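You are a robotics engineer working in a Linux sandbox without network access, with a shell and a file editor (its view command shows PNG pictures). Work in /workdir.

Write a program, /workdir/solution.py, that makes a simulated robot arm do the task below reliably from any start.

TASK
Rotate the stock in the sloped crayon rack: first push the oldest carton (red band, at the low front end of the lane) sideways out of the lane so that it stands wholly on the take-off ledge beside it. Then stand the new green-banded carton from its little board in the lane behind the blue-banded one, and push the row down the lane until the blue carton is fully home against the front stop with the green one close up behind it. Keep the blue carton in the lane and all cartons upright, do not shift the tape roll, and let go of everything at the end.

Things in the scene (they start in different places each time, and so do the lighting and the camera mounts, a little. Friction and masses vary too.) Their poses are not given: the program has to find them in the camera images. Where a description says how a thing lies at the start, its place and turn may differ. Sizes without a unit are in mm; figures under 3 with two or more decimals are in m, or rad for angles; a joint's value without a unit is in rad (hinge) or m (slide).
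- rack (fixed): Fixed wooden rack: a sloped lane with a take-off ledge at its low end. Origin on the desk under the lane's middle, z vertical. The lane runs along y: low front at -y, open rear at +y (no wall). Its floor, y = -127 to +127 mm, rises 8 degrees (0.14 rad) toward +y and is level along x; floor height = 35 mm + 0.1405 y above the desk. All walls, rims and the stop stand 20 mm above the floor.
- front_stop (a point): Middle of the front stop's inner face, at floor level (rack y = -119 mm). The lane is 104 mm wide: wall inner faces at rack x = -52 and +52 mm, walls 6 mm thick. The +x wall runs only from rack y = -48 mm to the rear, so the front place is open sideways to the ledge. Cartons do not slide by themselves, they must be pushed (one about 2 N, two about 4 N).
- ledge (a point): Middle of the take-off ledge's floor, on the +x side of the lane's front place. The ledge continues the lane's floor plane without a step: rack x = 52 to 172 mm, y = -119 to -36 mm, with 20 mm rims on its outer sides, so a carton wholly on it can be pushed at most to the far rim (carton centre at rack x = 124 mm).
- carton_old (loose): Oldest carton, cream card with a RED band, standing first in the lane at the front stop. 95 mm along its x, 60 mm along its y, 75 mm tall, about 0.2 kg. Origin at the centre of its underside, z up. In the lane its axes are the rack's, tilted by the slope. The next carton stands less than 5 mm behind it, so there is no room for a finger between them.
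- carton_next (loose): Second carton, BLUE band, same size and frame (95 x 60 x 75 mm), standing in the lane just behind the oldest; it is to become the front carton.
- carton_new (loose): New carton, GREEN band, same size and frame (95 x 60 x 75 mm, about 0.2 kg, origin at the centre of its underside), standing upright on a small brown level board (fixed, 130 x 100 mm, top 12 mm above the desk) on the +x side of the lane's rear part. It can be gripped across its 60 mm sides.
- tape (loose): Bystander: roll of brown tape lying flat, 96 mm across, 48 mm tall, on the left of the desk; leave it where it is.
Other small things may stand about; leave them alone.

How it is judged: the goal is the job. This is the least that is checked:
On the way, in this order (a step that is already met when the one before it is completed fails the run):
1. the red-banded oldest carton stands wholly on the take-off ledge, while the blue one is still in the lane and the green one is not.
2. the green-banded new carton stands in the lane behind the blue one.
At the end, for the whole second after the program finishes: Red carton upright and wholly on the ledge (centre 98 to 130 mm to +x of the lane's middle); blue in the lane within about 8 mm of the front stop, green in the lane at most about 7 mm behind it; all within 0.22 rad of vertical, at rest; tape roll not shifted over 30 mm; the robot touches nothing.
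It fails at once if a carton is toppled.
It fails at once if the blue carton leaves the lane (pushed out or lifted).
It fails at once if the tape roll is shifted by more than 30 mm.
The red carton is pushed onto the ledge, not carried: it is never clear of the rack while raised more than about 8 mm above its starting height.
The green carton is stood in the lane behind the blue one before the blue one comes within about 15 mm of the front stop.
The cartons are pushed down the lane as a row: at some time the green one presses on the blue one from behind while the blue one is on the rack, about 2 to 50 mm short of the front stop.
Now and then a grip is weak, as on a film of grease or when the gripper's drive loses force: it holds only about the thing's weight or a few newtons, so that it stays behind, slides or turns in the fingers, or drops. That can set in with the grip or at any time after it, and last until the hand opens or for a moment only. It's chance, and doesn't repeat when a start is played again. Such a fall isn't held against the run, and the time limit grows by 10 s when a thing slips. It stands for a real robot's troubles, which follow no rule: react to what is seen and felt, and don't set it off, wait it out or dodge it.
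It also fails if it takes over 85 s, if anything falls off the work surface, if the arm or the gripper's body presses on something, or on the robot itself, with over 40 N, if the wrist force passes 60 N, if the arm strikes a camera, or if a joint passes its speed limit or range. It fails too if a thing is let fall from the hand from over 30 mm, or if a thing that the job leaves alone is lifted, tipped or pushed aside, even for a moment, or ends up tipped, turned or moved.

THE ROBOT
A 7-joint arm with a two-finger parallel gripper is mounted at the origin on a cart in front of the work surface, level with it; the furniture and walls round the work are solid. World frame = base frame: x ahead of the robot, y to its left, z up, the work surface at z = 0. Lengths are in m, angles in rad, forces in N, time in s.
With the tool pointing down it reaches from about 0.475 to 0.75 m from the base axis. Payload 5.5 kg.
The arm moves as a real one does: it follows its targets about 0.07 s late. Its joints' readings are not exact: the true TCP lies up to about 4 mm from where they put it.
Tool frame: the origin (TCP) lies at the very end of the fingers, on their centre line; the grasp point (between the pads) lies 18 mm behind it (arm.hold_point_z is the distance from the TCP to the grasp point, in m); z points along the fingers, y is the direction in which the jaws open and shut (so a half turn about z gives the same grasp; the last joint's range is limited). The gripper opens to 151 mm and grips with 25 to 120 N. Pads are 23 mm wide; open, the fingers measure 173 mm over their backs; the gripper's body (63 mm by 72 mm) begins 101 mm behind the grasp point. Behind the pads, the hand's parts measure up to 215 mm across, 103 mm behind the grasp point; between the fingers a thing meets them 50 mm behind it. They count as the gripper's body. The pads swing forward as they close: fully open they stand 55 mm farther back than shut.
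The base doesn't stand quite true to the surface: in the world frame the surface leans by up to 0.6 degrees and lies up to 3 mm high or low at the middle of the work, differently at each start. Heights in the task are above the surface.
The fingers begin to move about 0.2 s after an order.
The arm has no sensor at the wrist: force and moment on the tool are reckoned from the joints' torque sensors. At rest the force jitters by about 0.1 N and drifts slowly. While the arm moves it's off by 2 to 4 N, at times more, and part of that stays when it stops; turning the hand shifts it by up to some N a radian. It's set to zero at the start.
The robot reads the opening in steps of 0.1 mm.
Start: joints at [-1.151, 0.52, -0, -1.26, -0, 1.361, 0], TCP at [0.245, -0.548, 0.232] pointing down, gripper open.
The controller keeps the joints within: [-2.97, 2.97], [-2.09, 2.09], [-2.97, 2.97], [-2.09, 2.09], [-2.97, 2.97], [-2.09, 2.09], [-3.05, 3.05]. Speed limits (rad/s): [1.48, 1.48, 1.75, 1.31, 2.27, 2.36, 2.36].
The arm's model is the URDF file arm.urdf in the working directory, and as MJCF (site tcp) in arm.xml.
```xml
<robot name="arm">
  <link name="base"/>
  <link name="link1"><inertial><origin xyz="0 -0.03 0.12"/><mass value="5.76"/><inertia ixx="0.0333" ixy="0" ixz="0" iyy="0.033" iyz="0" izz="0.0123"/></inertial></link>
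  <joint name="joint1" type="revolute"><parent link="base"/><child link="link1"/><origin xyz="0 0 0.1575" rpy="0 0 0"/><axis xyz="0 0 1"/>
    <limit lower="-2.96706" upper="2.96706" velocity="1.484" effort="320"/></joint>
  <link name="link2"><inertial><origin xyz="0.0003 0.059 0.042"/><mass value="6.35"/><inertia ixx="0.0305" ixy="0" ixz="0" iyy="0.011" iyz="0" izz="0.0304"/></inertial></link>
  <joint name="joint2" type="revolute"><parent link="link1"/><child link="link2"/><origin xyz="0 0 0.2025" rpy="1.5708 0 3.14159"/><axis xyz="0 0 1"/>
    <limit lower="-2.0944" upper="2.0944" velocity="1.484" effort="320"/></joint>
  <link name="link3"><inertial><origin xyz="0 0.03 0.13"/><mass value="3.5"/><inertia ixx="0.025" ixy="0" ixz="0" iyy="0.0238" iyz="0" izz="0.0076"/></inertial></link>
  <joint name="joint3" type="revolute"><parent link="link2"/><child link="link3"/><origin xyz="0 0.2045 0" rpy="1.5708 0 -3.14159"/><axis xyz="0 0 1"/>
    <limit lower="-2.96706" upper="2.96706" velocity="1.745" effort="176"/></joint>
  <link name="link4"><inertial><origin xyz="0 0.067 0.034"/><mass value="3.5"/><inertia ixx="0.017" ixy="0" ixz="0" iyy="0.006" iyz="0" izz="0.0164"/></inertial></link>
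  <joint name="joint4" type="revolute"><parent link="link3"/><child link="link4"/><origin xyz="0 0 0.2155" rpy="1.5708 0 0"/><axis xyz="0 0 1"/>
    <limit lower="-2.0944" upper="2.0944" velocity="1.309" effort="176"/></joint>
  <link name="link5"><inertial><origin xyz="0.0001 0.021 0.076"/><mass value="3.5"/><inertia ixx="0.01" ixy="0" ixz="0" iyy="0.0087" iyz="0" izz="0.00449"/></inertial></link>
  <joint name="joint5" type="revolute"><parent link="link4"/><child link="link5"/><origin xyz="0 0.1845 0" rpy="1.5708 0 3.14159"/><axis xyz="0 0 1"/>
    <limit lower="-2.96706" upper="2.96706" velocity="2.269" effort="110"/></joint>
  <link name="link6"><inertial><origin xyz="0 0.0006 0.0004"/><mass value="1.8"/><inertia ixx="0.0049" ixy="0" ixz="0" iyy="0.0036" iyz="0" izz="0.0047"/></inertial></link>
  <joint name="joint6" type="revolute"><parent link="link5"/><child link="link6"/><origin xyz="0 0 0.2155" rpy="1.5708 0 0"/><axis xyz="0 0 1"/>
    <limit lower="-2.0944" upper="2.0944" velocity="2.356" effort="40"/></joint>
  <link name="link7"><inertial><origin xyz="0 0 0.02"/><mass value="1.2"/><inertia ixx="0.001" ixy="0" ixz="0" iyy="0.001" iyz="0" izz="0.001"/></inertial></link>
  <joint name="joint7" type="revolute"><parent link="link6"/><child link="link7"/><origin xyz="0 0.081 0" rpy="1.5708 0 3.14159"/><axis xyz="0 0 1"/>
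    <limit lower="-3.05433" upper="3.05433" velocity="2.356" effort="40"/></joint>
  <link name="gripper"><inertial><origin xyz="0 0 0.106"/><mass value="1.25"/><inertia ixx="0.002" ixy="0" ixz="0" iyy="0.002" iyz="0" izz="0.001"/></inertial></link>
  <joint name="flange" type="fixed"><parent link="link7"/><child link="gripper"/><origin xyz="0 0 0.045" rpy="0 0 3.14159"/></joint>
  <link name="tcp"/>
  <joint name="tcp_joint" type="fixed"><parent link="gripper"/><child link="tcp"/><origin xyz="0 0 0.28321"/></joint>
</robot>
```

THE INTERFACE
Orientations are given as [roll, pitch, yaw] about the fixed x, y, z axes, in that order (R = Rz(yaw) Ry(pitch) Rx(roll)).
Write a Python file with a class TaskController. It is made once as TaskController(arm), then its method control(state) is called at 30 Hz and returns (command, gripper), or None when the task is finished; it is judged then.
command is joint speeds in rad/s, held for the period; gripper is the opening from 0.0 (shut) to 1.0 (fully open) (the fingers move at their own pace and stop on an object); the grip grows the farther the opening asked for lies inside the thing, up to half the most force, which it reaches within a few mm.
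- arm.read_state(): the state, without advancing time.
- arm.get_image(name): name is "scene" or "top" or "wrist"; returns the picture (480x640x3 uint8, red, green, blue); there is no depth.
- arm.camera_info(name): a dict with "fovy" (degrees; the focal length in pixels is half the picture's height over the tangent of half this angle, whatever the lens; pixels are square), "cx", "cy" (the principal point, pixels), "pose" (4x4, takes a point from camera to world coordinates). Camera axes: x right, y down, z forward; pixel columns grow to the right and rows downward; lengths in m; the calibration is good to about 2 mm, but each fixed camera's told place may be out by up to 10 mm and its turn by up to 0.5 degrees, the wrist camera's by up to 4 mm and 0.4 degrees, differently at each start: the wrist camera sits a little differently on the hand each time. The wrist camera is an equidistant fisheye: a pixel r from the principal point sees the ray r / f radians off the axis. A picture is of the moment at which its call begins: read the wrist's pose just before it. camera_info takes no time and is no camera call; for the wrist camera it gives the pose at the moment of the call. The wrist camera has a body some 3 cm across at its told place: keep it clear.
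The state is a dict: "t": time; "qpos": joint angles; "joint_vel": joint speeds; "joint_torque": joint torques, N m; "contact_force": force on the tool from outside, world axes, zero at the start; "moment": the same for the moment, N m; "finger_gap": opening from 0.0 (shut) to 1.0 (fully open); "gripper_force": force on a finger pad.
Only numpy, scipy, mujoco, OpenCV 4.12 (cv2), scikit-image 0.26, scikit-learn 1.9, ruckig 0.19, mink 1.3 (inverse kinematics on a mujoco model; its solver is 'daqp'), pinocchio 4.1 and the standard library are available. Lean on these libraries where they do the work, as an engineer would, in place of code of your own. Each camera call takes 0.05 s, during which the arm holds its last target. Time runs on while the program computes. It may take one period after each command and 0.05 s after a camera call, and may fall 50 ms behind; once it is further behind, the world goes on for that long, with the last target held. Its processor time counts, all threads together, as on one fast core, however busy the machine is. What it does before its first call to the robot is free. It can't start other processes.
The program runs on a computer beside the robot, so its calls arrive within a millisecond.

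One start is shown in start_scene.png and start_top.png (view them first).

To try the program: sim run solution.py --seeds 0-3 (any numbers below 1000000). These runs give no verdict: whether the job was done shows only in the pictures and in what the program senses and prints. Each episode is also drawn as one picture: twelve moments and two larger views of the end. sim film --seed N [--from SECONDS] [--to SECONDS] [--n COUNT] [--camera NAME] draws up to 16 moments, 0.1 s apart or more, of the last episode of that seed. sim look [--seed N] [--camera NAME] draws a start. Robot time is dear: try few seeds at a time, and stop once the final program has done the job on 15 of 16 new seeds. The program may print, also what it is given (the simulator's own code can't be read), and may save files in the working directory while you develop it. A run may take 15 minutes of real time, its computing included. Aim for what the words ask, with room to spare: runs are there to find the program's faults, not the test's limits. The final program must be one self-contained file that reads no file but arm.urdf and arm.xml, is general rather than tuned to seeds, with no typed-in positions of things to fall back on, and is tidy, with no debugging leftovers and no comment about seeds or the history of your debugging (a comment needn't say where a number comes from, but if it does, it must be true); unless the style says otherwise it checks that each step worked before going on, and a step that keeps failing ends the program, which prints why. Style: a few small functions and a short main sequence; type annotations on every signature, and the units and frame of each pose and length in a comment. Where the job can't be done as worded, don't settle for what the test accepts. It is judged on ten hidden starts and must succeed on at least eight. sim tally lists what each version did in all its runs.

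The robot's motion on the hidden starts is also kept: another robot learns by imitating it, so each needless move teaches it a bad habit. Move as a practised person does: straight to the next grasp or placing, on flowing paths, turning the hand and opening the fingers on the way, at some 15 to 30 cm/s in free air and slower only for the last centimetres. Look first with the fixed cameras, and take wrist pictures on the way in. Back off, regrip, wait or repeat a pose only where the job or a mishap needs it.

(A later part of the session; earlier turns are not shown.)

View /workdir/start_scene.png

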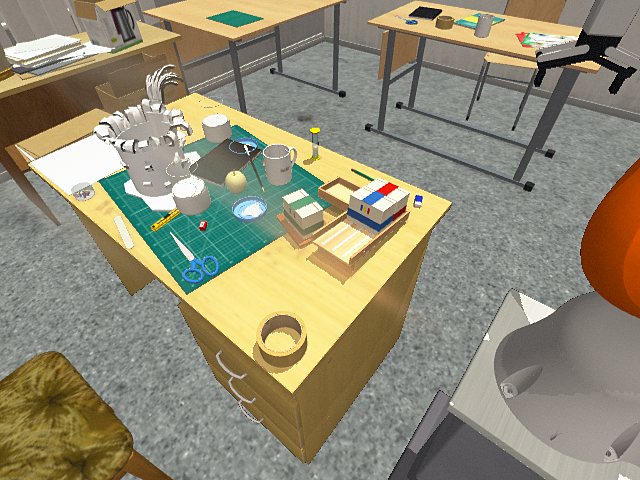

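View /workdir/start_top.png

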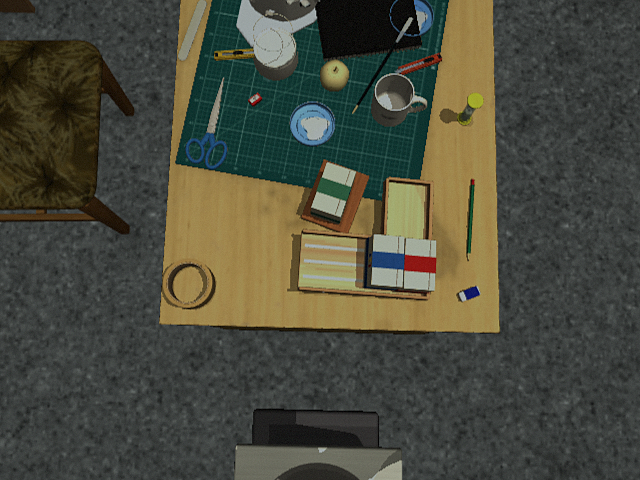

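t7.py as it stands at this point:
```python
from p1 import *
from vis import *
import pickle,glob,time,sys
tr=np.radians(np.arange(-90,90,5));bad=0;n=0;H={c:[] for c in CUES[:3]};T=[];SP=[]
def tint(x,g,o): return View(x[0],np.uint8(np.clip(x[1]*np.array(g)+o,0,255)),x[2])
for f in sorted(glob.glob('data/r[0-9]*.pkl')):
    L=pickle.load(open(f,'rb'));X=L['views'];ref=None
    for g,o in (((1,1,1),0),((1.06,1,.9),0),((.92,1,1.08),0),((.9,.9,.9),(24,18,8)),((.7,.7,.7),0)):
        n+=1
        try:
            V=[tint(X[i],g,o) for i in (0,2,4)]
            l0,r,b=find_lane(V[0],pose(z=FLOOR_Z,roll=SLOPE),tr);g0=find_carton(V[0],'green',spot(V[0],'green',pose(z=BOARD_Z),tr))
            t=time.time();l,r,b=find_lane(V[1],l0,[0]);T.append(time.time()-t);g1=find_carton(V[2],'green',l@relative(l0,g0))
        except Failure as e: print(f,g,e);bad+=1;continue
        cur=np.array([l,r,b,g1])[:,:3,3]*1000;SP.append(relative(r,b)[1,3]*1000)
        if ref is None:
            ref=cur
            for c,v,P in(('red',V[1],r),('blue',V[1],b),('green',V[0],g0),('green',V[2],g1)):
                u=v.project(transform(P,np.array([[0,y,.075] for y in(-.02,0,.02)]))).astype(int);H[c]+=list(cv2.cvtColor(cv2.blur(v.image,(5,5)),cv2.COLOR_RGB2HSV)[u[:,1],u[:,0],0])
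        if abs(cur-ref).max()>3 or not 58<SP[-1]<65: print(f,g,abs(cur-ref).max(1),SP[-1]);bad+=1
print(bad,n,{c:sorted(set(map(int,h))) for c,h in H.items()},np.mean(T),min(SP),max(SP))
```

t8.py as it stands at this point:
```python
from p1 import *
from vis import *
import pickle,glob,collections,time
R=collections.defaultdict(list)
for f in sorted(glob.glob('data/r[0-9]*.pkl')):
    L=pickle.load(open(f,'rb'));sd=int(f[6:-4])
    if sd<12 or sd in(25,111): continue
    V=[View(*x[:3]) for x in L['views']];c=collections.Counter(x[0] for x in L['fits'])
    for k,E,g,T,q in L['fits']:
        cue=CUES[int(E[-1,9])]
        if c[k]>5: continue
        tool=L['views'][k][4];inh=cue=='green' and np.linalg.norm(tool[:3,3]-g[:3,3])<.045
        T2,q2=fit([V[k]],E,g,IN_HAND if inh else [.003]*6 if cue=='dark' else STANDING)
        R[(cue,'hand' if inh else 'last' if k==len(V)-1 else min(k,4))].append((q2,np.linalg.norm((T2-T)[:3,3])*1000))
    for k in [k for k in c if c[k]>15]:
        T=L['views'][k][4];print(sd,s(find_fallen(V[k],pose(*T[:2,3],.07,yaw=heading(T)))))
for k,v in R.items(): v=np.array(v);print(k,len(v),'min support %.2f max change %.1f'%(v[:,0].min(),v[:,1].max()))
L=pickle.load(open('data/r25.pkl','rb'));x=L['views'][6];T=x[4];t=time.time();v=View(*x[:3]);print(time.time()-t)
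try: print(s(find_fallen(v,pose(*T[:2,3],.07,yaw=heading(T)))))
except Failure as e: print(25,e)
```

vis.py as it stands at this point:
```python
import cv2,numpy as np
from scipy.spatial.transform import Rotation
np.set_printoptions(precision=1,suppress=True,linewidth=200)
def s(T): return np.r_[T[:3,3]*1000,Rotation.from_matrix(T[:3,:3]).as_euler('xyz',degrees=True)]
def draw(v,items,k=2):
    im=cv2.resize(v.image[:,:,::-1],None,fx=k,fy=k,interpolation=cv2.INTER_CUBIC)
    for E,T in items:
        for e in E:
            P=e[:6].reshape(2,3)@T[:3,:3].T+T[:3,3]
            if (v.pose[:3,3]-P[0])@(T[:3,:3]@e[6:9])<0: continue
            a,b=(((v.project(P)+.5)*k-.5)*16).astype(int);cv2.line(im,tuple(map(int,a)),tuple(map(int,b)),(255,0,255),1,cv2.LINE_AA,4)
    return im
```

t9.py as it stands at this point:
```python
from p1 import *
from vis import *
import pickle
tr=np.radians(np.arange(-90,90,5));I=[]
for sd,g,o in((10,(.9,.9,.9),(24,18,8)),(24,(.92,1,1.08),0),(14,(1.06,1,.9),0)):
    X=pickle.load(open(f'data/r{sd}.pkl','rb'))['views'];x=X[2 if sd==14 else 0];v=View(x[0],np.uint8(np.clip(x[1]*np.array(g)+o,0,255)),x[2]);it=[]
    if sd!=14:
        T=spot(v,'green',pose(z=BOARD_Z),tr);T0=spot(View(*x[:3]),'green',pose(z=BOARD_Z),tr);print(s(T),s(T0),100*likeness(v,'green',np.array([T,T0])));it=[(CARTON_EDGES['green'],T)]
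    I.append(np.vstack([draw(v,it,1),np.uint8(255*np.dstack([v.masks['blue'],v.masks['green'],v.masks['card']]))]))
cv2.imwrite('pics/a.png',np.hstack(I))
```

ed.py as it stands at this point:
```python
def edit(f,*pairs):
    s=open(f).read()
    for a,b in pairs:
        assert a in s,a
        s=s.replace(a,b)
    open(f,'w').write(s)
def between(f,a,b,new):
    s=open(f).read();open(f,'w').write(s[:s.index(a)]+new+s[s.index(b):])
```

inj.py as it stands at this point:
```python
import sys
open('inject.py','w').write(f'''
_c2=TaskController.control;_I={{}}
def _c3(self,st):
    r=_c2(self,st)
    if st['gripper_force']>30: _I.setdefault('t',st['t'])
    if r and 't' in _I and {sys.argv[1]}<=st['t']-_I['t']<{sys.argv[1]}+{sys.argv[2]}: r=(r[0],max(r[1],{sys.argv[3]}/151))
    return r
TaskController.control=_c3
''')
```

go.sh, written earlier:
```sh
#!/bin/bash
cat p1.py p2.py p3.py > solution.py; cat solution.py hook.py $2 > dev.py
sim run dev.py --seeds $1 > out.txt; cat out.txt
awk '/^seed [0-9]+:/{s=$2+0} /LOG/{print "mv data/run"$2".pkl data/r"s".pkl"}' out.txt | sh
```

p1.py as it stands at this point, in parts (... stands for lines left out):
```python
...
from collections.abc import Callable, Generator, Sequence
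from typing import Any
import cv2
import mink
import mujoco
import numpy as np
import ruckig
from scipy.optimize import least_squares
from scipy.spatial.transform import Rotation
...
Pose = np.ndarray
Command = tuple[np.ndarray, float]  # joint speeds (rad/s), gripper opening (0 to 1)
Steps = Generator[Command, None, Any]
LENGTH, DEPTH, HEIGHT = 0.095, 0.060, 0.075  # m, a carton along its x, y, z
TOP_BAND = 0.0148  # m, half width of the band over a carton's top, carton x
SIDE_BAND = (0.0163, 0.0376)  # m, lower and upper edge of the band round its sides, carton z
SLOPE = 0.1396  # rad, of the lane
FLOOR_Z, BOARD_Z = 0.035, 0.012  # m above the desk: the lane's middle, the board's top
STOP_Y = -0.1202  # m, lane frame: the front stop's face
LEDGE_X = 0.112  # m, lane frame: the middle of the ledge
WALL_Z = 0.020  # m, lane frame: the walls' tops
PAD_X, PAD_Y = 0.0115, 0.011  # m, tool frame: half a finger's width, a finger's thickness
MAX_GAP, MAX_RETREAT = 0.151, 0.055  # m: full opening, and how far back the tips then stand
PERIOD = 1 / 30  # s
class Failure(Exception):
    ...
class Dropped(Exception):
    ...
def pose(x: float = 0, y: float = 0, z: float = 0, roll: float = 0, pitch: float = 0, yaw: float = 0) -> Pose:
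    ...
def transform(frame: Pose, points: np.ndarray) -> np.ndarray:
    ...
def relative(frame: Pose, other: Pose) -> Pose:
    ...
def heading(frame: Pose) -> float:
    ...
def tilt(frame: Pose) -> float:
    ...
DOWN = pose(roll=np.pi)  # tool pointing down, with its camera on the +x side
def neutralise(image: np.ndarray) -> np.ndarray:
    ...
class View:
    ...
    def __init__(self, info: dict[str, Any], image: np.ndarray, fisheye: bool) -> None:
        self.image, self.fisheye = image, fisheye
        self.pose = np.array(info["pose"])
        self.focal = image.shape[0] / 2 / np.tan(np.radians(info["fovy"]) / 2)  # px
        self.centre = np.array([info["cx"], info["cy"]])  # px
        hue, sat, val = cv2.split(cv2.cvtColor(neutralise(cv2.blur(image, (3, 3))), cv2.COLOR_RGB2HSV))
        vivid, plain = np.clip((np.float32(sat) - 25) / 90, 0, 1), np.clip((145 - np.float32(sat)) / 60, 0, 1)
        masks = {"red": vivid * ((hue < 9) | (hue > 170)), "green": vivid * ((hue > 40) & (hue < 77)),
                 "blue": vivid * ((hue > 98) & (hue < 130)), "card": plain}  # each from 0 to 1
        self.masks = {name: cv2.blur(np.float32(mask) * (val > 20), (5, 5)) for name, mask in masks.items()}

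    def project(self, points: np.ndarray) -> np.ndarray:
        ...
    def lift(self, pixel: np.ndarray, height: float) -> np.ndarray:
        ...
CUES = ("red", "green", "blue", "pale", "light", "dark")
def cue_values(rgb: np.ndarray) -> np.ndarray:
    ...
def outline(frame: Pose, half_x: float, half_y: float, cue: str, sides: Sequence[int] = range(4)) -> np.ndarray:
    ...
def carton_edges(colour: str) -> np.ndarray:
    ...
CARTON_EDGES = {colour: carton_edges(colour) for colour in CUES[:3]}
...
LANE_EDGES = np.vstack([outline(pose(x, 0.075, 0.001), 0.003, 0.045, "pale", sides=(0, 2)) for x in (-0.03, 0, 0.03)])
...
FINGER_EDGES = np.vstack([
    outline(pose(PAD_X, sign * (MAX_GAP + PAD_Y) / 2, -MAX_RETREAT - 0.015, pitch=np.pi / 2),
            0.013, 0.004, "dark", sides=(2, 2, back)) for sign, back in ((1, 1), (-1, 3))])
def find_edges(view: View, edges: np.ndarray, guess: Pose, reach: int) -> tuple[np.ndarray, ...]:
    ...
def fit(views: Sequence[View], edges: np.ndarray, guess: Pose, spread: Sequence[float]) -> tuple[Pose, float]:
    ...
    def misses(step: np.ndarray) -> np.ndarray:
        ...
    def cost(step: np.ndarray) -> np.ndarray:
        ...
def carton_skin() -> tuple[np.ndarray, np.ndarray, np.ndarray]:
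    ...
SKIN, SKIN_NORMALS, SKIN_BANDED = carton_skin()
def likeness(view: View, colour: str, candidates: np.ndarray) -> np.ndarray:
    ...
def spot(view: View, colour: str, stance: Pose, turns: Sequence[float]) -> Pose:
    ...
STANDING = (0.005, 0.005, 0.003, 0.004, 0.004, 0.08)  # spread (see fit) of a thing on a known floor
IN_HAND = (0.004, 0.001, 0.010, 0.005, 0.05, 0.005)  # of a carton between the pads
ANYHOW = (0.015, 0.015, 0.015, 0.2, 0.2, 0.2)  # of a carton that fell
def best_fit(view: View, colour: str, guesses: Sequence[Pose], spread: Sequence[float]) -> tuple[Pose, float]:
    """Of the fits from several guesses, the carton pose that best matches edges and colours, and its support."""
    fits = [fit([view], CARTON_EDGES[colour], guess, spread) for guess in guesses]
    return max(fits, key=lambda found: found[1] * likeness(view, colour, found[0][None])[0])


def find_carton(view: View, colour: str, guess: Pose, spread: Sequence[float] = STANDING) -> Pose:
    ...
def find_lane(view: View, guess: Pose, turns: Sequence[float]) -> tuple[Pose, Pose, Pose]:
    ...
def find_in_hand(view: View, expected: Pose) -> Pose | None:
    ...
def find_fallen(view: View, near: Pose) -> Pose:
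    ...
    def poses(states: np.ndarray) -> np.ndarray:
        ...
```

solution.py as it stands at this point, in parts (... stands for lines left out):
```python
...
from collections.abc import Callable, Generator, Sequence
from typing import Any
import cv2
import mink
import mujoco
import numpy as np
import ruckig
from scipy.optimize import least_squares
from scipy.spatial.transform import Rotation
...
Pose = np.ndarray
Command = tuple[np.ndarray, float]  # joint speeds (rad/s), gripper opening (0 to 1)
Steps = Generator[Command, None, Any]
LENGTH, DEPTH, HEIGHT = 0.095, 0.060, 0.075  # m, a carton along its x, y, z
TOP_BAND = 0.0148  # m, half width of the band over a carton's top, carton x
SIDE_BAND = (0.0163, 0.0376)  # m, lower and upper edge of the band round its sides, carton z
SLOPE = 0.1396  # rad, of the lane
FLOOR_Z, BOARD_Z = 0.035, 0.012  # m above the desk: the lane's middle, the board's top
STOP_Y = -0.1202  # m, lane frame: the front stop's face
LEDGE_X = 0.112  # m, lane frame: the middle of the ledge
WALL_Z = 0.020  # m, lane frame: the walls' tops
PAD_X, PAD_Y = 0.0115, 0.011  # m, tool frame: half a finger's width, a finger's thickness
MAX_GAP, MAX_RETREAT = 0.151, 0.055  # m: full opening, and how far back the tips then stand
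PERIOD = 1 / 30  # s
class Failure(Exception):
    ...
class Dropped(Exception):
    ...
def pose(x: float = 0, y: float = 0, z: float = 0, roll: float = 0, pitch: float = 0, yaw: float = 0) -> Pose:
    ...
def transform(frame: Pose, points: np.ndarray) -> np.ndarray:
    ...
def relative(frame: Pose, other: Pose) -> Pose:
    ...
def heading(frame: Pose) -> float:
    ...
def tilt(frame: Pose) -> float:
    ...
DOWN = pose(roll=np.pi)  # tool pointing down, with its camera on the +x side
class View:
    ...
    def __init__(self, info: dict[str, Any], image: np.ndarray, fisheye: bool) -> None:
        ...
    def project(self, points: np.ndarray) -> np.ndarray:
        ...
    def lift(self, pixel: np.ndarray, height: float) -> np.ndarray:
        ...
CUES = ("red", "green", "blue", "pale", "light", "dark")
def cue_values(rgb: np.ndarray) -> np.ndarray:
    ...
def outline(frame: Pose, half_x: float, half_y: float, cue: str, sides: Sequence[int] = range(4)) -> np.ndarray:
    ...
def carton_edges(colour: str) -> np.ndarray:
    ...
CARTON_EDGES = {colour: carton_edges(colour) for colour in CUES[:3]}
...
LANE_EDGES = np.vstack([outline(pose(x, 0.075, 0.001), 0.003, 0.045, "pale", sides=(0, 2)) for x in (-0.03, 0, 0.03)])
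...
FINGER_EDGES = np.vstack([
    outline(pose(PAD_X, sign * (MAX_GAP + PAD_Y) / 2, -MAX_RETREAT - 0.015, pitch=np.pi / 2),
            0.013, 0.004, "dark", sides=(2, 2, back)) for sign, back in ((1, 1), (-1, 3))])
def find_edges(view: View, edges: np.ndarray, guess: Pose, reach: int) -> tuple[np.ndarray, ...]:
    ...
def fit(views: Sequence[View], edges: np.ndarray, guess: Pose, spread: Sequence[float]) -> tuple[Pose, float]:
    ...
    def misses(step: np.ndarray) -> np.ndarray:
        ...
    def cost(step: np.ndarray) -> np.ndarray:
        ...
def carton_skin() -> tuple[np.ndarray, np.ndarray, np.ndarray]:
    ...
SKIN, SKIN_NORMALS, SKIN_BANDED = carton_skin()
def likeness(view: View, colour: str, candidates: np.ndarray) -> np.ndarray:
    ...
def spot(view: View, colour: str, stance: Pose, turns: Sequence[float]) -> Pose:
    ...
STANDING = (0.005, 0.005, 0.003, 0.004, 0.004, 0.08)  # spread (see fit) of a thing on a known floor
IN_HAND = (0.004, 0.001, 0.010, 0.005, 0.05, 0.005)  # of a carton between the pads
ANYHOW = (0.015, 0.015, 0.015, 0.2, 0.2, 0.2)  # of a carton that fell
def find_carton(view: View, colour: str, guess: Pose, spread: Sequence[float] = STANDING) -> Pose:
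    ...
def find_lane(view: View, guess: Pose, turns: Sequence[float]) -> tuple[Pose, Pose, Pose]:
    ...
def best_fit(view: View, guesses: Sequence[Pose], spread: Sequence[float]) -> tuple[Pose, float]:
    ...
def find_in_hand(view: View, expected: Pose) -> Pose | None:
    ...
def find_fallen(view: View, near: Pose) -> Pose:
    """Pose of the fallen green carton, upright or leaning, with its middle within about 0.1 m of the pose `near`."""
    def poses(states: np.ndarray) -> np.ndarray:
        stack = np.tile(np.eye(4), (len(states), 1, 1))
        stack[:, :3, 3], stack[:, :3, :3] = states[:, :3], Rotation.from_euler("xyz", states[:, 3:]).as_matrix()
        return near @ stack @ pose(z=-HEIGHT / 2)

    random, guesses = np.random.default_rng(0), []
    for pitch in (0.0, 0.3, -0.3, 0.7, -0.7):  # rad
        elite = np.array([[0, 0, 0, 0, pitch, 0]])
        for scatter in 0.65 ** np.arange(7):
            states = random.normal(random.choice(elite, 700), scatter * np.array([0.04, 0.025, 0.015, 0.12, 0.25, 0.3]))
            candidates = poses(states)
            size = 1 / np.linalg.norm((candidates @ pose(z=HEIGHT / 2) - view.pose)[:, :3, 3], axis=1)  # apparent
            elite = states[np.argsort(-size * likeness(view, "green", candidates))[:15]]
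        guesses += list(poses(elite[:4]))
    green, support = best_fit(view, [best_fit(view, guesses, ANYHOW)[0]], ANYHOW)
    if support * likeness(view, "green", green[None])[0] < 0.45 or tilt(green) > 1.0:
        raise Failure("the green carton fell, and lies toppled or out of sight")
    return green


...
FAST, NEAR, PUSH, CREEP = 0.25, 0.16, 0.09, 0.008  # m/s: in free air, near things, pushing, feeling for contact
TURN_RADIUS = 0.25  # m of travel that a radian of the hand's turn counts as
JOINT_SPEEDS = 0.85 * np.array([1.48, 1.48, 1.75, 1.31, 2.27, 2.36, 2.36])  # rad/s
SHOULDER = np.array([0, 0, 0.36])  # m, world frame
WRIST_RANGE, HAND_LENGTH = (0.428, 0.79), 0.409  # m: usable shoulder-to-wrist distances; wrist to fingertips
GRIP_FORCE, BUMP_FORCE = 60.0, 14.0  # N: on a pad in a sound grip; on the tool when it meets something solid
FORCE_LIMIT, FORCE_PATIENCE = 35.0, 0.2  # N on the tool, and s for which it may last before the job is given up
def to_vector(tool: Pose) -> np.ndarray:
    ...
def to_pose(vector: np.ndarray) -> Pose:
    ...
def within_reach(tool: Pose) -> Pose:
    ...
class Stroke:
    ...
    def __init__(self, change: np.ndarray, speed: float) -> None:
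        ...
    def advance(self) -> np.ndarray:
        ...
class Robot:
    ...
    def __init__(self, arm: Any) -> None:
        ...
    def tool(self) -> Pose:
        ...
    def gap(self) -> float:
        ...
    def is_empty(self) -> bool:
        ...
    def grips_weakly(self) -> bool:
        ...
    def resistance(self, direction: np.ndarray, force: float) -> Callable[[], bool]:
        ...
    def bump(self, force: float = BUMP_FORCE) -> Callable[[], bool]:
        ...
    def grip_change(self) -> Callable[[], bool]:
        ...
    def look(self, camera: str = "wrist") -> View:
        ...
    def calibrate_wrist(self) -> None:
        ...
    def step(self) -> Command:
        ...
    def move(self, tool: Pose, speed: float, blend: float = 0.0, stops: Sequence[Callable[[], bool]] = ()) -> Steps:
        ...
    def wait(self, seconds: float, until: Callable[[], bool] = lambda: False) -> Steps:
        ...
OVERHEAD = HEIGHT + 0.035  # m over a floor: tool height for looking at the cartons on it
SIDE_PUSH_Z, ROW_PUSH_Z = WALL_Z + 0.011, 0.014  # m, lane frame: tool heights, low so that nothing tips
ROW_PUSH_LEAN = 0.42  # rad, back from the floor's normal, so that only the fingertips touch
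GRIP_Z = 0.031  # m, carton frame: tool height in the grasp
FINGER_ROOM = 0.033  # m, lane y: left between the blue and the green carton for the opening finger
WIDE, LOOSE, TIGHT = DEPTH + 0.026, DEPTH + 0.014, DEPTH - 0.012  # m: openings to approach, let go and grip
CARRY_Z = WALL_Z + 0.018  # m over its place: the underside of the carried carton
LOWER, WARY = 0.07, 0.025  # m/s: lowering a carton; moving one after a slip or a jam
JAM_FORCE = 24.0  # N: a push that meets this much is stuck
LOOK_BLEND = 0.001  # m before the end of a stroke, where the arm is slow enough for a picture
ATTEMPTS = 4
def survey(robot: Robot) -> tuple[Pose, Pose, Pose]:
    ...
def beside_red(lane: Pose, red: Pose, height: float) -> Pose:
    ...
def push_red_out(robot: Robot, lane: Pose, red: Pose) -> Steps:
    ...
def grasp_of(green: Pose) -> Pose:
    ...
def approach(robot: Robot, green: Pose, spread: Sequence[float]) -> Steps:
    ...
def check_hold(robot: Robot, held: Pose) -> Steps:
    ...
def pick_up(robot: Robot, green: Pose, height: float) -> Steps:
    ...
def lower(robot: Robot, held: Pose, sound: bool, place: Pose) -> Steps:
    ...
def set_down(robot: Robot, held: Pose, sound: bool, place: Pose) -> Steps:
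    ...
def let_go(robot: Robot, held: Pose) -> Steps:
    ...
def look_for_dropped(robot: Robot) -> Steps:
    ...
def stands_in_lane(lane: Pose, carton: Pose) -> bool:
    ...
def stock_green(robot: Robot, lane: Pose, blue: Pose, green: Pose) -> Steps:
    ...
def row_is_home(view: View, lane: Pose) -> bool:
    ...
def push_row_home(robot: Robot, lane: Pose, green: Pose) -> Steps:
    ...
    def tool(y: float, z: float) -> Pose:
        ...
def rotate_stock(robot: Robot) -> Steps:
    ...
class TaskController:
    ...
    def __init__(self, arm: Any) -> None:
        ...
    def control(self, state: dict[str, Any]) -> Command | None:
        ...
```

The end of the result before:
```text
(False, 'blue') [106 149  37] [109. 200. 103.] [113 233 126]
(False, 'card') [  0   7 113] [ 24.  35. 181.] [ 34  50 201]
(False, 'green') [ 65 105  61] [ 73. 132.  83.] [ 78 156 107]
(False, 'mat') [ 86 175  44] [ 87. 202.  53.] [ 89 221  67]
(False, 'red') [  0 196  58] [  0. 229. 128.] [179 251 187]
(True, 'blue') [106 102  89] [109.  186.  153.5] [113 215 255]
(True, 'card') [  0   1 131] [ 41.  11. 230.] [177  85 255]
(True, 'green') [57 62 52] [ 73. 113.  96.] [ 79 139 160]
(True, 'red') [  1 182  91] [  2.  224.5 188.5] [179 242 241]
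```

```bash
cd /workdir; sed -i 's/(hue > 40) & (hue < 77)/(hue > 46) \& (hue < 83)/' p1.py; python3 t7.py; python3 t8.py | grep -v "^("
```

```text
data/r11.pkl (0.92, 1, 1.08) [ 0.   0.   0.  14.5] 61.83359549328101
1 125 {'red': [0, 1, 2, 3, 4, 5, 6], 'green': [45, 46, 48, 49, 52, 55, 61, 62, 65, 66, 67, 68, 69, 70, 71, 72, 73, 74], 'blue': [105, 106, 107, 108, 109, 110, 111, 113]} 0.05409416007995606 61.48016956656077 62.09703609143124
20 [469.1 -14.9  41.1  -6.4   6.8   4.5]
22 [602.5 -39.6   7.4  -1.6   0.7 -11.3]
24 [600.4  72.8  11.1  -0.8  -1.1 -20.4]
26 [496.9 -45.7  52.6   9.8 -13.4  -1.5]
0.0043637752532958984
25 the green carton fell, and lies toppled or out of sight
```

```bash
cd /workdir; cat > t9.py <<'E'
import p1
from p1 import *
from vis import *
import pickle
F=p1.fit
def f(v,E,g,sp):
    r=F(v,E,g,sp);print('  ',s(r[0]),round(r[1],2),round(likeness(v[0],'green',r[0][None])[0],2));return r
p1.fit=f;I=[]
L=pickle.load(open('data/r11.pkl','rb'));x=L['views'][4]
for g in((1,1,1),(.92,1,1.08)):
    v=View(x[0],np.uint8(np.clip(x[1]*np.array(g),0,255)),x[2]);print(g);T=find_carton(v,'green',L['fits'][9][3]@pose(y=.002));I.append(draw(v,[(CARTON_EDGES['green'],T)])[200:760,400:1040])
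x=pickle.load(open('data/r20.pkl','rb'))['views'][7];v=View(*x[:3]);T=x[4];print(20)
I.append(draw(v,[(CARTON_EDGES['green'],find_fallen(v,pose(*T[:2,3],.07,yaw=heading(T))))])[200:760,400:1040]);cv2.imwrite('pics/a.png',np.hstack(I))
E
python3 t9.py
```

View /workdir/pics/a.png

```text
(1, 1, 1)
   [641.1  17.6  10.5  -0.   -0.1 -23.2] 0.98 0.9
   [641.   17.6  10.5  -0.1  -0.1 -23.2] 0.98 0.9
   [647.2  32.1  10.1  -0.   -0.1 -23.9] 0.57 0.62
(0.92, 1, 1.08)
   [641.1  17.6  10.5  -0.   -0.1 -23.2] 0.98 0.01
   [641.   17.6  10.5  -0.1  -0.1 -23.2] 0.98 0.01
   [647.2  32.   10.1  -0.   -0.1 -23.9] 0.57 0.03
20
   [476.6   2.4  42.4   6.7   0.7   3.8] 0.86 0.7
   [477.8   2.7  42.7   6.9  -0.1   3.9] 0.93 0.69
   [467.7 -14.1  40.3  -5.6   7.6   4. ] 0.83 0.79
   [477.8   2.8  42.8   7.   -0.1   3.9] 0.93 0.69
   [477.5   2.5  42.5   6.8   0.1   3.9] 0.93 0.7
   [477.5   2.4  42.4   6.7   0.1   4. ] 0.93 0.7
   [477.4   2.8  42.5   7.    0.2   3.9] 0.93 0.69
   [467.2 -17.2  40.9  -8.1   8.3   4.4] 0.79 0.8
   [476.    2.1  42.1   6.5   1.1   3.8] 0.86 0.7
   [477.6   2.7  42.6   7.    0.    3.9] 0.93 0.69
   [477.6   2.7  42.6   7.    0.    3.9] 0.93 0.69
   [467.9 -14.8  40.6  -6.2   7.6   4.4] 0.81 0.79
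   [477.8   3.   42.8   7.1  -0.1   3.9] 0.93 0.69
   [477.7   3.   42.8   7.1  -0.    3.9] 0.93 0.69
   [477.7   2.9  42.7   7.1  -0.    3.9] 0.93 0.69
   [477.7   3.   42.7   7.2  -0.    3.9] 0.93 0.69
   [513.6  -2.6 129.9  19.2 -73.9 -14. ] 0.28 0.61
   [512.5  -2.5 129.5  18.  -72.8 -12.7] 0.28 0.61
   [506.8  -2.6 128.3  17.2 -66.6 -11.8] 0.25 0.59
   [512.7  -2.9 129.3  21.1 -72.7 -16. ] 0.28 0.6
   [469.1 -14.9  41.1  -6.4   6.8   4.5] 0.79 0.79
```

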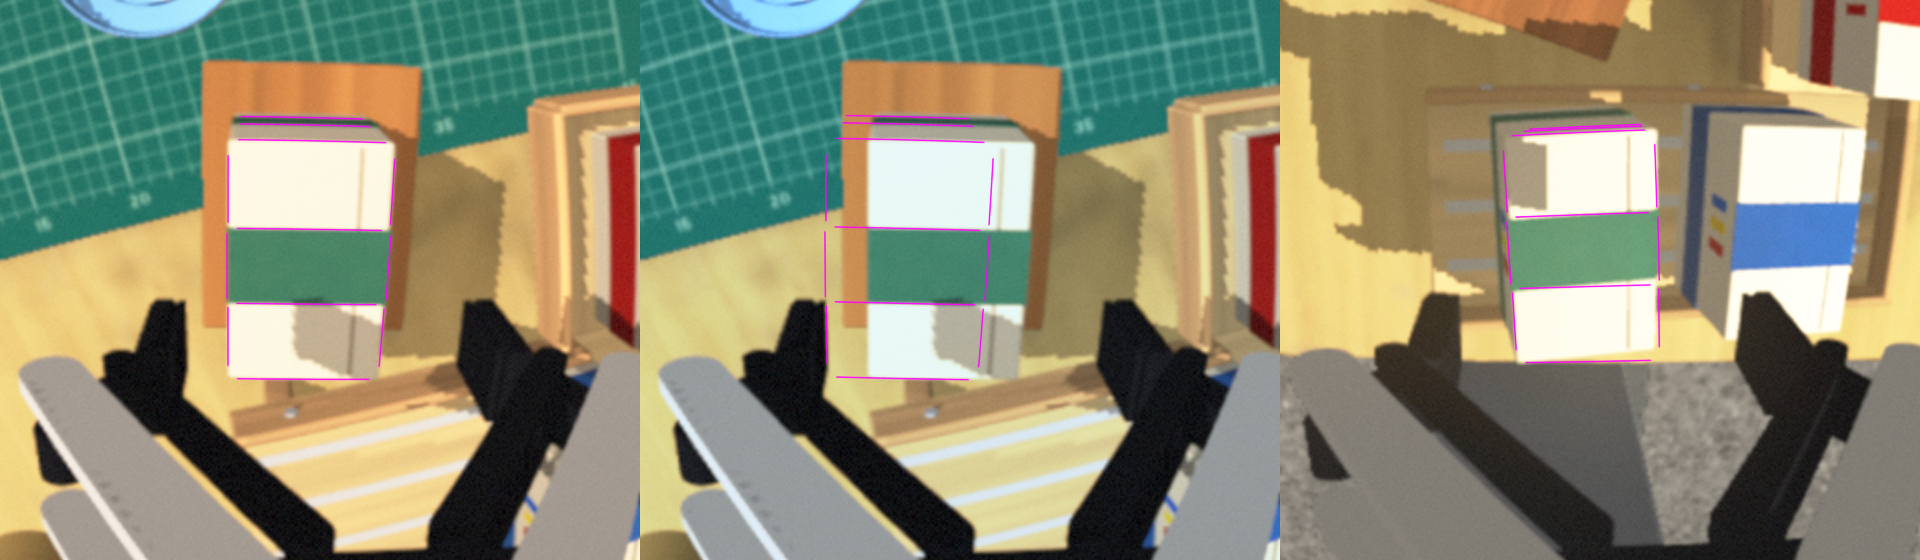

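```bash
cd /workdir; python3 - <<'E'
from ed import *
edit('p1.py',('found[1] * likeness(view, colour','found[1] + 0.5 * likeness(view, colour'),('green[None])[0] < 0.45','green[None])[0] < 0.42'))
E
python3 t7.py | cut -c1-100; python3 t8.py | grep -v "^("
(python3 inj.py .5 0.3 63; ./go.sh 28 inject.py; python3 inj.py 1.05 0.4 66; ./go.sh 29 inject.py) | grep -v 'LOG\|^1 run\|inlane\|inhand\|drawn\|printed'
for r in 111 300-307 308-315; do sim run solution.py --seeds $r | grep -v 'printed\|drawn'; done
python3 -c "
import cv2,glob,os,numpy as np
I=[cv2.imread(max(glob.glob(f'pics/film_*_{s}.png'),key=os.path.getmtime))[675:] for s in range(300,316)]
I=[np.hstack([i[20:300,220:500],i[110:390,800:1080]]) for i in I]
cv2.imwrite('pics/a.png',np.vstack([np.hstack(I[k:k+4]) for k in range(0,16,4)]))"
```

View /workdir/pics/a.png

```text
0 125 {'red': [0, 1, 2, 3, 4, 5, 6], 'green': [45, 46, 48, 49, 52, 55, 61, 62, 65, 66, 67, 68, 69, 7
20 [477.9   3.2  43.    7.3  -0.2   3.9]
22 [602.5 -39.6   7.4  -1.6   0.7 -11.3]
24 [600.4  72.8  11.1  -0.8  -1.1 -20.4]
26 [496.9 -45.7  52.6   9.8 -13.4  -1.5]
0.0045146942138671875
25 the green carton fell, and lies toppled or out of sight
seed 28: ran (12.3 s, 0.82 s of it while the program computed)
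  peaks (forces smoothed over 0.04 s; joint_speed as a share of its limit): {'wrist_N': 12.19, 'joint_speed': 0.82}
    The green carton left the fingers: looking for it.
    Stopped: the green carton fell, and lies toppled or out of sight.
seed 29: ran (18.19 s, 0.39 s of it while the program computed)
  peaks (forces smoothed over 0.04 s; joint_speed as a share of its limit): {'wrist_N': 19.91, 'joint_speed': 0.67}
    Done: red on the ledge, blue at the front stop, green behind it.
seed 111: ran (16.35 s, 0.07 s of it while the program computed)
  peaks (forces smoothed over 0.04 s; joint_speed as a share of its limit): {'wrist_N': 10.1, 'joint_speed': 0.72}
    Done: red on the ledge, blue at the front stop, green behind it.
1 run
seed 300: ran (16.05 s, 0.1 s of it while the program computed)
  peaks (forces smoothed over 0.04 s; joint_speed as a share of its limit): {'wrist_N': 16.63, 'joint_speed': 0.74}
    Done: red on the ledge, blue at the front stop, green behind it.
seed 301: ran (16.31 s, 0.16 s of it while the program computed)
  peaks (forces smoothed over 0.04 s; joint_speed as a share of its limit): {'wrist_N': 16.53, 'joint_speed': 0.72}
    Done: red on the ledge, blue at the front stop, green behind it.
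seed 302: ran (16.45 s, 0.1 s of it while the program computed)
  peaks (forces smoothed over 0.04 s; joint_speed as a share of its limit): {'wrist_N': 14.04, 'joint_speed': 0.71}
    Done: red on the ledge, blue at the front stop, green behind it.
seed 303: ran (16.33 s, 0.08 s of it while the program computed)
  peaks (forces smoothed over 0.04 s; joint_speed as a share of its limit): {'wrist_N': 12.77, 'joint_speed': 0.73}
    Done: red on the ledge, blue at the front stop, green behind it.
seed 304: ran (16.05 s, 0.07 s of it while the program computed)
  peaks (forces smoothed over 0.04 s; joint_speed as a share of its limit): {'wrist_N': 15.11, 'joint_speed': 0.72}
    Done: red on the ledge, blue at the front stop, green behind it.
seed 305: ran (16.37 s, 0.09 s of it while the program computed)
  peaks (forces smoothed over 0.04 s; joint_speed as a share of its limit): {'wrist_N': 13.71, 'joint_speed': 0.75}
    Done: red on the ledge, blue at the front stop, green behind it.
seed 306: ran (15.82 s, 0.07 s of it while the program computed)
  peaks (forces smoothed over 0.04 s; joint_speed as a share of its limit): {'wrist_N': 14.02, 'joint_speed': 0.74}
    Done: red on the ledge, blue at the front stop, green behind it.
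seed 307: ran (16.62 s, 0.07 s of it while the program computed)
  peaks (forces smoothed over 0.04 s; joint_speed as a share of its limit): {'wrist_N': 12.37, 'joint_speed': 0.68}
    Done: red on the ledge, blue at the front stop, green behind it.
8 run
seed 308: ran (16.47 s, 0.09 s of it while the program computed)
  peaks (forces smoothed over 0.04 s; joint_speed as a share of its limit): {'wrist_N': 14.92, 'joint_speed': 0.69}
    Done: red on the ledge, blue at the front stop, green behind it.
seed 309: ran (16.36 s, 0.07 s of it while the program computed)
  peaks (forces smoothed over 0.04 s; joint_speed as a share of its limit): {'wrist_N': 14.31, 'joint_speed': 0.71}
    Done: red on the ledge, blue at the front stop, green behind it.
seed 310: ran (16.4 s, 0.08 s of it while the program computed)
  peaks (forces smoothed over 0.04 s; joint_speed as a share of its limit): {'wrist_N': 12.15, 'joint_speed': 0.71}
    Done: red on the ledge, blue at the front stop, green behind it.
seed 311: ran (16.77 s, 0.08 s of it while the program computed)
  peaks (forces smoothed over 0.04 s; joint_speed as a share of its limit): {'wrist_N': 13.67, 'joint_speed': 0.73}
    Done: red on the ledge, blue at the front stop, green behind it.
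seed 312: ran (16.01 s, 0.06 s of it while the program computed)
  peaks (forces smoothed over 0.04 s; joint_speed as a share of its limit): {'wrist_N': 9.84, 'joint_speed': 0.72}
    Done: red on the ledge, blue at the front stop, green behind it.
seed 313: ran (16.47 s, 0.08 s of it while the program computed)
  peaks (forces smoothed over 0.04 s; joint_speed as a share of its limit): {'wrist_N': 14.55, 'joint_speed': 0.69}
    Done: red on the ledge, blue at the front stop, green behind it.
seed 314: ran (16.07 s, 0.08 s of it while the program computed)
  peaks (forces smoothed over 0.04 s; joint_speed as a share of its limit): {'wrist_N': 15.29, 'joint_speed': 0.68}
    Done: red on the ledge, blue at the front stop, green behind it.
seed 315: ran (18.43 s, 0.08 s of it while the program computed)
  peaks (forces smoothed over 0.04 s; joint_speed as a share of its limit): {'wrist_N': 13.69, 'joint_speed': 0.68}
    The grip is weak: setting the green carton down to grip it anew.
    Done: red on the ledge, blue at the front stop, green behind it.
8 run
```

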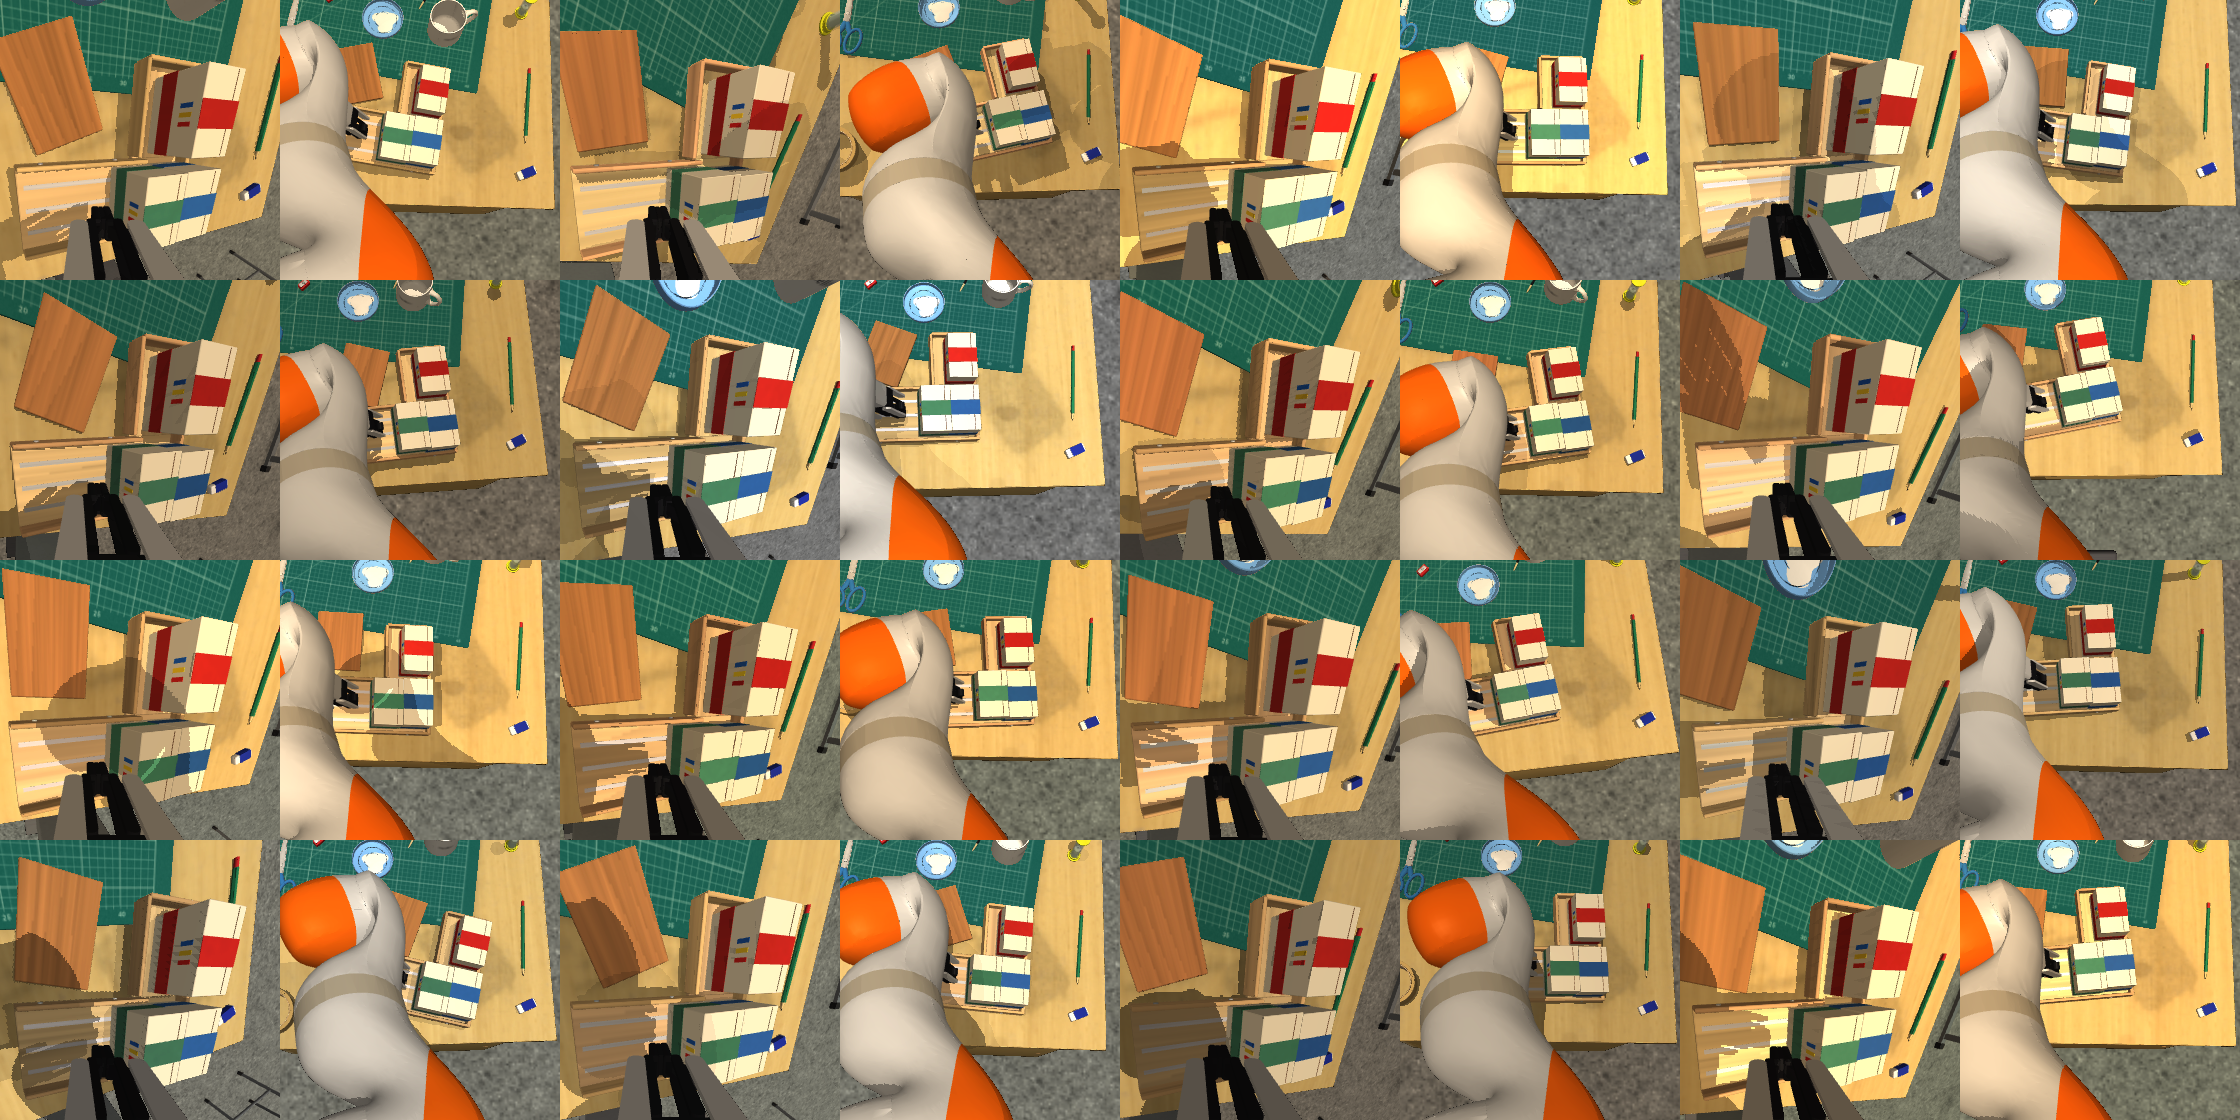

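```bash
cd /workdir; python3 -c "
import pickle
from p1 import *
from vis import *
L=pickle.load(open('data/r28.pkl','rb'));v=View(*L['views'][-1][:3]);f=L['fits'][-1]
print(s(f[3]),f[4],likeness(v,'green',f[3][None])*100)
cv2.imwrite('pics/a.png',np.hstack([draw(v,[(f[1],f[3])],1),np.uint8(255*np.dstack([v.masks['blue'],v.masks['green'],v.masks['card']]))]))"; sed -n '/^def neutralise/,/-- motion/p' solution.py | sed -n '/^def spot/,$p'; awk 'length>120' solution.py
```

View /workdir/pics/a.png

```text
[ 764.8  131.9  -24.6    5.2   -0.2 -119.5] 0.5238095238095238 [36.4]
def spot(view: View, colour: str, stance: Pose, turns: Sequence[float]) -> Pose:
    """Rough pose of a carton, found by its top band; it stands as `stance` does, turned by one of `turns` (rad)."""
    top = (stance @ pose(z=HEIGHT))[:3, 3]
    turned = np.array([pose(yaw=turn) @ pose(*-top) @ stance for turn in turns])
    span = round(3 * TOP_BAND * view.focal / np.linalg.norm(view.pose[:3, 3] - top)) | 1  # px, odd
    between_card = cv2.morphologyEx(view.masks["card"], cv2.MORPH_CLOSE, np.ones((span, span), np.uint8))
    tops = [top]
    for level in (0.3, 0.7):
        _, _, stats, centres = cv2.connectedComponentsWithStats(np.uint8(view.masks[colour] * between_card > level))
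        tops += [view.lift(centres[blob], top[2]) for blob in 1 + np.argsort(-stats[1:, cv2.CC_STAT_AREA])[:6]]
    candidates = np.concatenate([pose(*place) @ turned for place in tops])
    scores = likeness(view, colour, candidates)
    if scores.max() < 0.2:
        raise Failure(f"the {colour} carton is not to be seen")
    return candidates[scores.argmax()]


STANDING = (0.005, 0.005, 0.003, 0.004, 0.004, 0.08)  # spread (see fit) of a thing on a known floor
IN_HAND = (0.004, 0.001, 0.010, 0.005, 0.05, 0.005)  # of a carton between the pads
ANYHOW = (0.015, 0.015, 0.015, 0.2, 0.2, 0.2)  # of a carton that fell


def best_fit(view: View, colour: str, guesses: Sequence[Pose], spread: Sequence[float]) -> tuple[Pose, float]:
    """Of the fits from several guesses, the carton pose that best matches edges and colours, and its support."""
    fits = [fit([view], CARTON_EDGES[colour], guess, spread) for guess in guesses]
    return max(fits, key=lambda found: found[1] + 0.5 * likeness(view, colour, found[0][None])[0])


def find_carton(view: View, colour: str, guess: Pose, spread: Sequence[float] = STANDING) -> Pose:
    """Exact pose of a carton that is within about a centimetre of `guess`."""
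    carton, support = best_fit(view, colour, [guess @ pose(y=y) for y in (0, -0.011, 0.011)], spread)
    if support < 0.3:
        raise Failure(f"the {colour} carton does not stand where it should")
    return carton


def find_lane(view: View, guess: Pose, turns: Sequence[float]) -> tuple[Pose, Pose, Pose]:
    """Poses of the lane and of the red and blue cartons that stand at its front."""
    front = STOP_Y + DEPTH / 2 + 0.001  # m, lane y of the red carton
    red, blue = (find_carton(view, colour, spot(view, colour, guess @ pose(y=y), turns))
                 for colour, y in (("red", front), ("blue", front + DEPTH)))
    if not -0.003 < relative(red, blue)[1, 3] - DEPTH < 0.008:
        raise Failure("the blue carton is not seen just behind the red one")
    slope = pose(roll=SLOPE, yaw=(heading(red) + heading(blue)) / 2)
    guess = pose(*(red @ pose(z=HEIGHT))[:3, 3]) @ slope @ pose(y=-front, z=-HEIGHT)
    lane, support = fit([view], LANE_EDGES, guess, STANDING)
    if support < 0.5:
        raise Failure("the lane is not to be seen behind the blue carton")
    return lane, red, blue


def find_in_hand(view: View, expected: Pose) -> Pose | None:
    """Pose of the green carton between the fingers, where it may have slid or swung; None if it is not seen there."""
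    green, support = best_fit(view, "green", [expected], IN_HAND)
    if support < 0.65:
        slips = np.array([expected @ pose(x, 0, HEIGHT + z, pitch=swing) @ pose(z=-HEIGHT) for x in (-0.008, 0, 0.008)
                          for z in np.arange(-0.036, 0.02, 0.006) for swing in np.linspace(-0.45, 0.45, 7)])
        likeliest = slips[np.argsort(-likeness(view, "green", slips))[:8]]
        green, support = best_fit(view, "green", [green, *likeliest], IN_HAND)
    return green if support > 0.5 else None


def find_fallen(view: View, near: Pose) -> Pose:
    """Pose of the fallen green carton, upright or leaning, with its middle within about 0.1 m of the pose `near`."""
    def poses(states: np.ndarray) -> np.ndarray:
        stack = np.tile(np.eye(4), (len(states), 1, 1))
        stack[:, :3, 3], stack[:, :3, :3] = states[:, :3], Rotation.from_euler("xyz", states[:, 3:]).as_matrix()
        return near @ stack @ pose(z=-HEIGHT / 2)

    random, guesses = np.random.default_rng(0), []
    for pitch in (0.0, 0.3, -0.3, 0.7, -0.7):  # rad
        elite = np.array([[0, 0, 0, 0, pitch, 0]])
        for scatter in 0.65 ** np.arange(7):
            states = random.normal(random.choice(elite, 700), scatter * np.array([0.04, 0.025, 0.015, 0.12, 0.25, 0.3]))
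            candidates = poses(states)
            size = 1 / np.linalg.norm((candidates @ pose(z=HEIGHT / 2) - view.pose)[:, :3, 3], axis=1)  # apparent
            elite = states[np.argsort(-size * likeness(view, "green", candidates))[:15]]
        guesses += list(poses(elite[:4]))
    green, support = best_fit(view, "green", [best_fit(view, "green", guesses, ANYHOW)[0]], ANYHOW)
    if support * likeness(view, "green", green[None])[0] < 0.42 or tilt(green) > 1.0:
        raise Failure("the green carton fell, and lies toppled or out of sight")
    return green


# ---------------------------------------------------------------- motion
```

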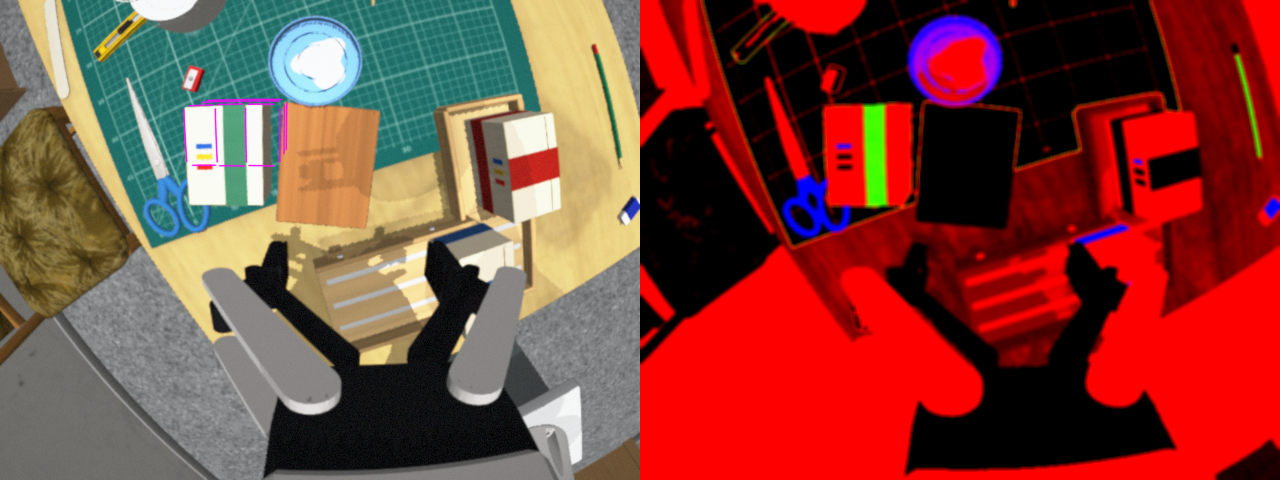

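```bash
cd /workdir; sim tally solution.py; mkdir -p dev; for f in *.py *.txt go.sh data; do [ $f != solution.py ] && mv $f dev/; done; ls; grep -n -i 'seed\|pickle\|open(' solution.py; wc -l solution.py
```

```text
versions 1-14: 37 runs
version 15, dev.py: 1 runs, on seeds 23; peak wrist force 15 N, highest fall 9 mm, largest shift of a thing to be left alone 0 mm
version 16, dev.py: 1 runs, on seeds 24; peak wrist force 11 N, highest fall 53 mm, largest shift of a thing to be left alone 0 mm
version 17, dev.py: 1 runs, on seeds 25; peak wrist force 19 N, highest fall 10 mm, largest shift of a thing to be left alone 0 mm
version 18, dev.py: 1 runs, on seeds 26; peak wrist force 39 N, highest fall 8 mm, largest shift of a thing to be left alone 0 mm
version 19, dev.py: 1 runs, on seeds 27; peak wrist force 21 N, highest fall 7 mm, largest shift of a thing to be left alone 0 mm
version 20, solution.py: 16 runs, on seeds 100-115; peak wrist force 16 N, highest fall 0 mm, largest shift of a thing to be left alone 0 mm
version 21, dev.py: 1 runs, on seeds 111; peak wrist force 8 N, highest fall 0 mm, largest shift of a thing to be left alone 0 mm
version 22, solution.py: 17 runs, on seeds 111,200-215; peak wrist force 38 N, highest fall 0 mm, largest shift of a thing to be left alone 0 mm
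version 23, dev.py: 1 runs, on seeds 111; peak wrist force 38 N, highest fall 0 mm, largest shift of a thing to be left alone 0 mm
version 24, dev.py: 1 runs, on seeds 28; peak wrist force 12 N, highest fall 44 mm, largest shift of a thing to be left alone 0 mm
version 25, dev.py: 1 runs, on seeds 29; peak wrist force 20 N, highest fall 4 mm, largest shift of a thing to be left alone 0 mm
version 26, solution.py as it stands: 17 runs, on seeds 111,300-315; peak wrist force 17 N, highest fall 0 mm, largest shift of a thing to be left alone 0 mm
arm.urdf
arm.xml
dev
pics
solution.py
start_scene.png
start_top.png
699 solution.py
```

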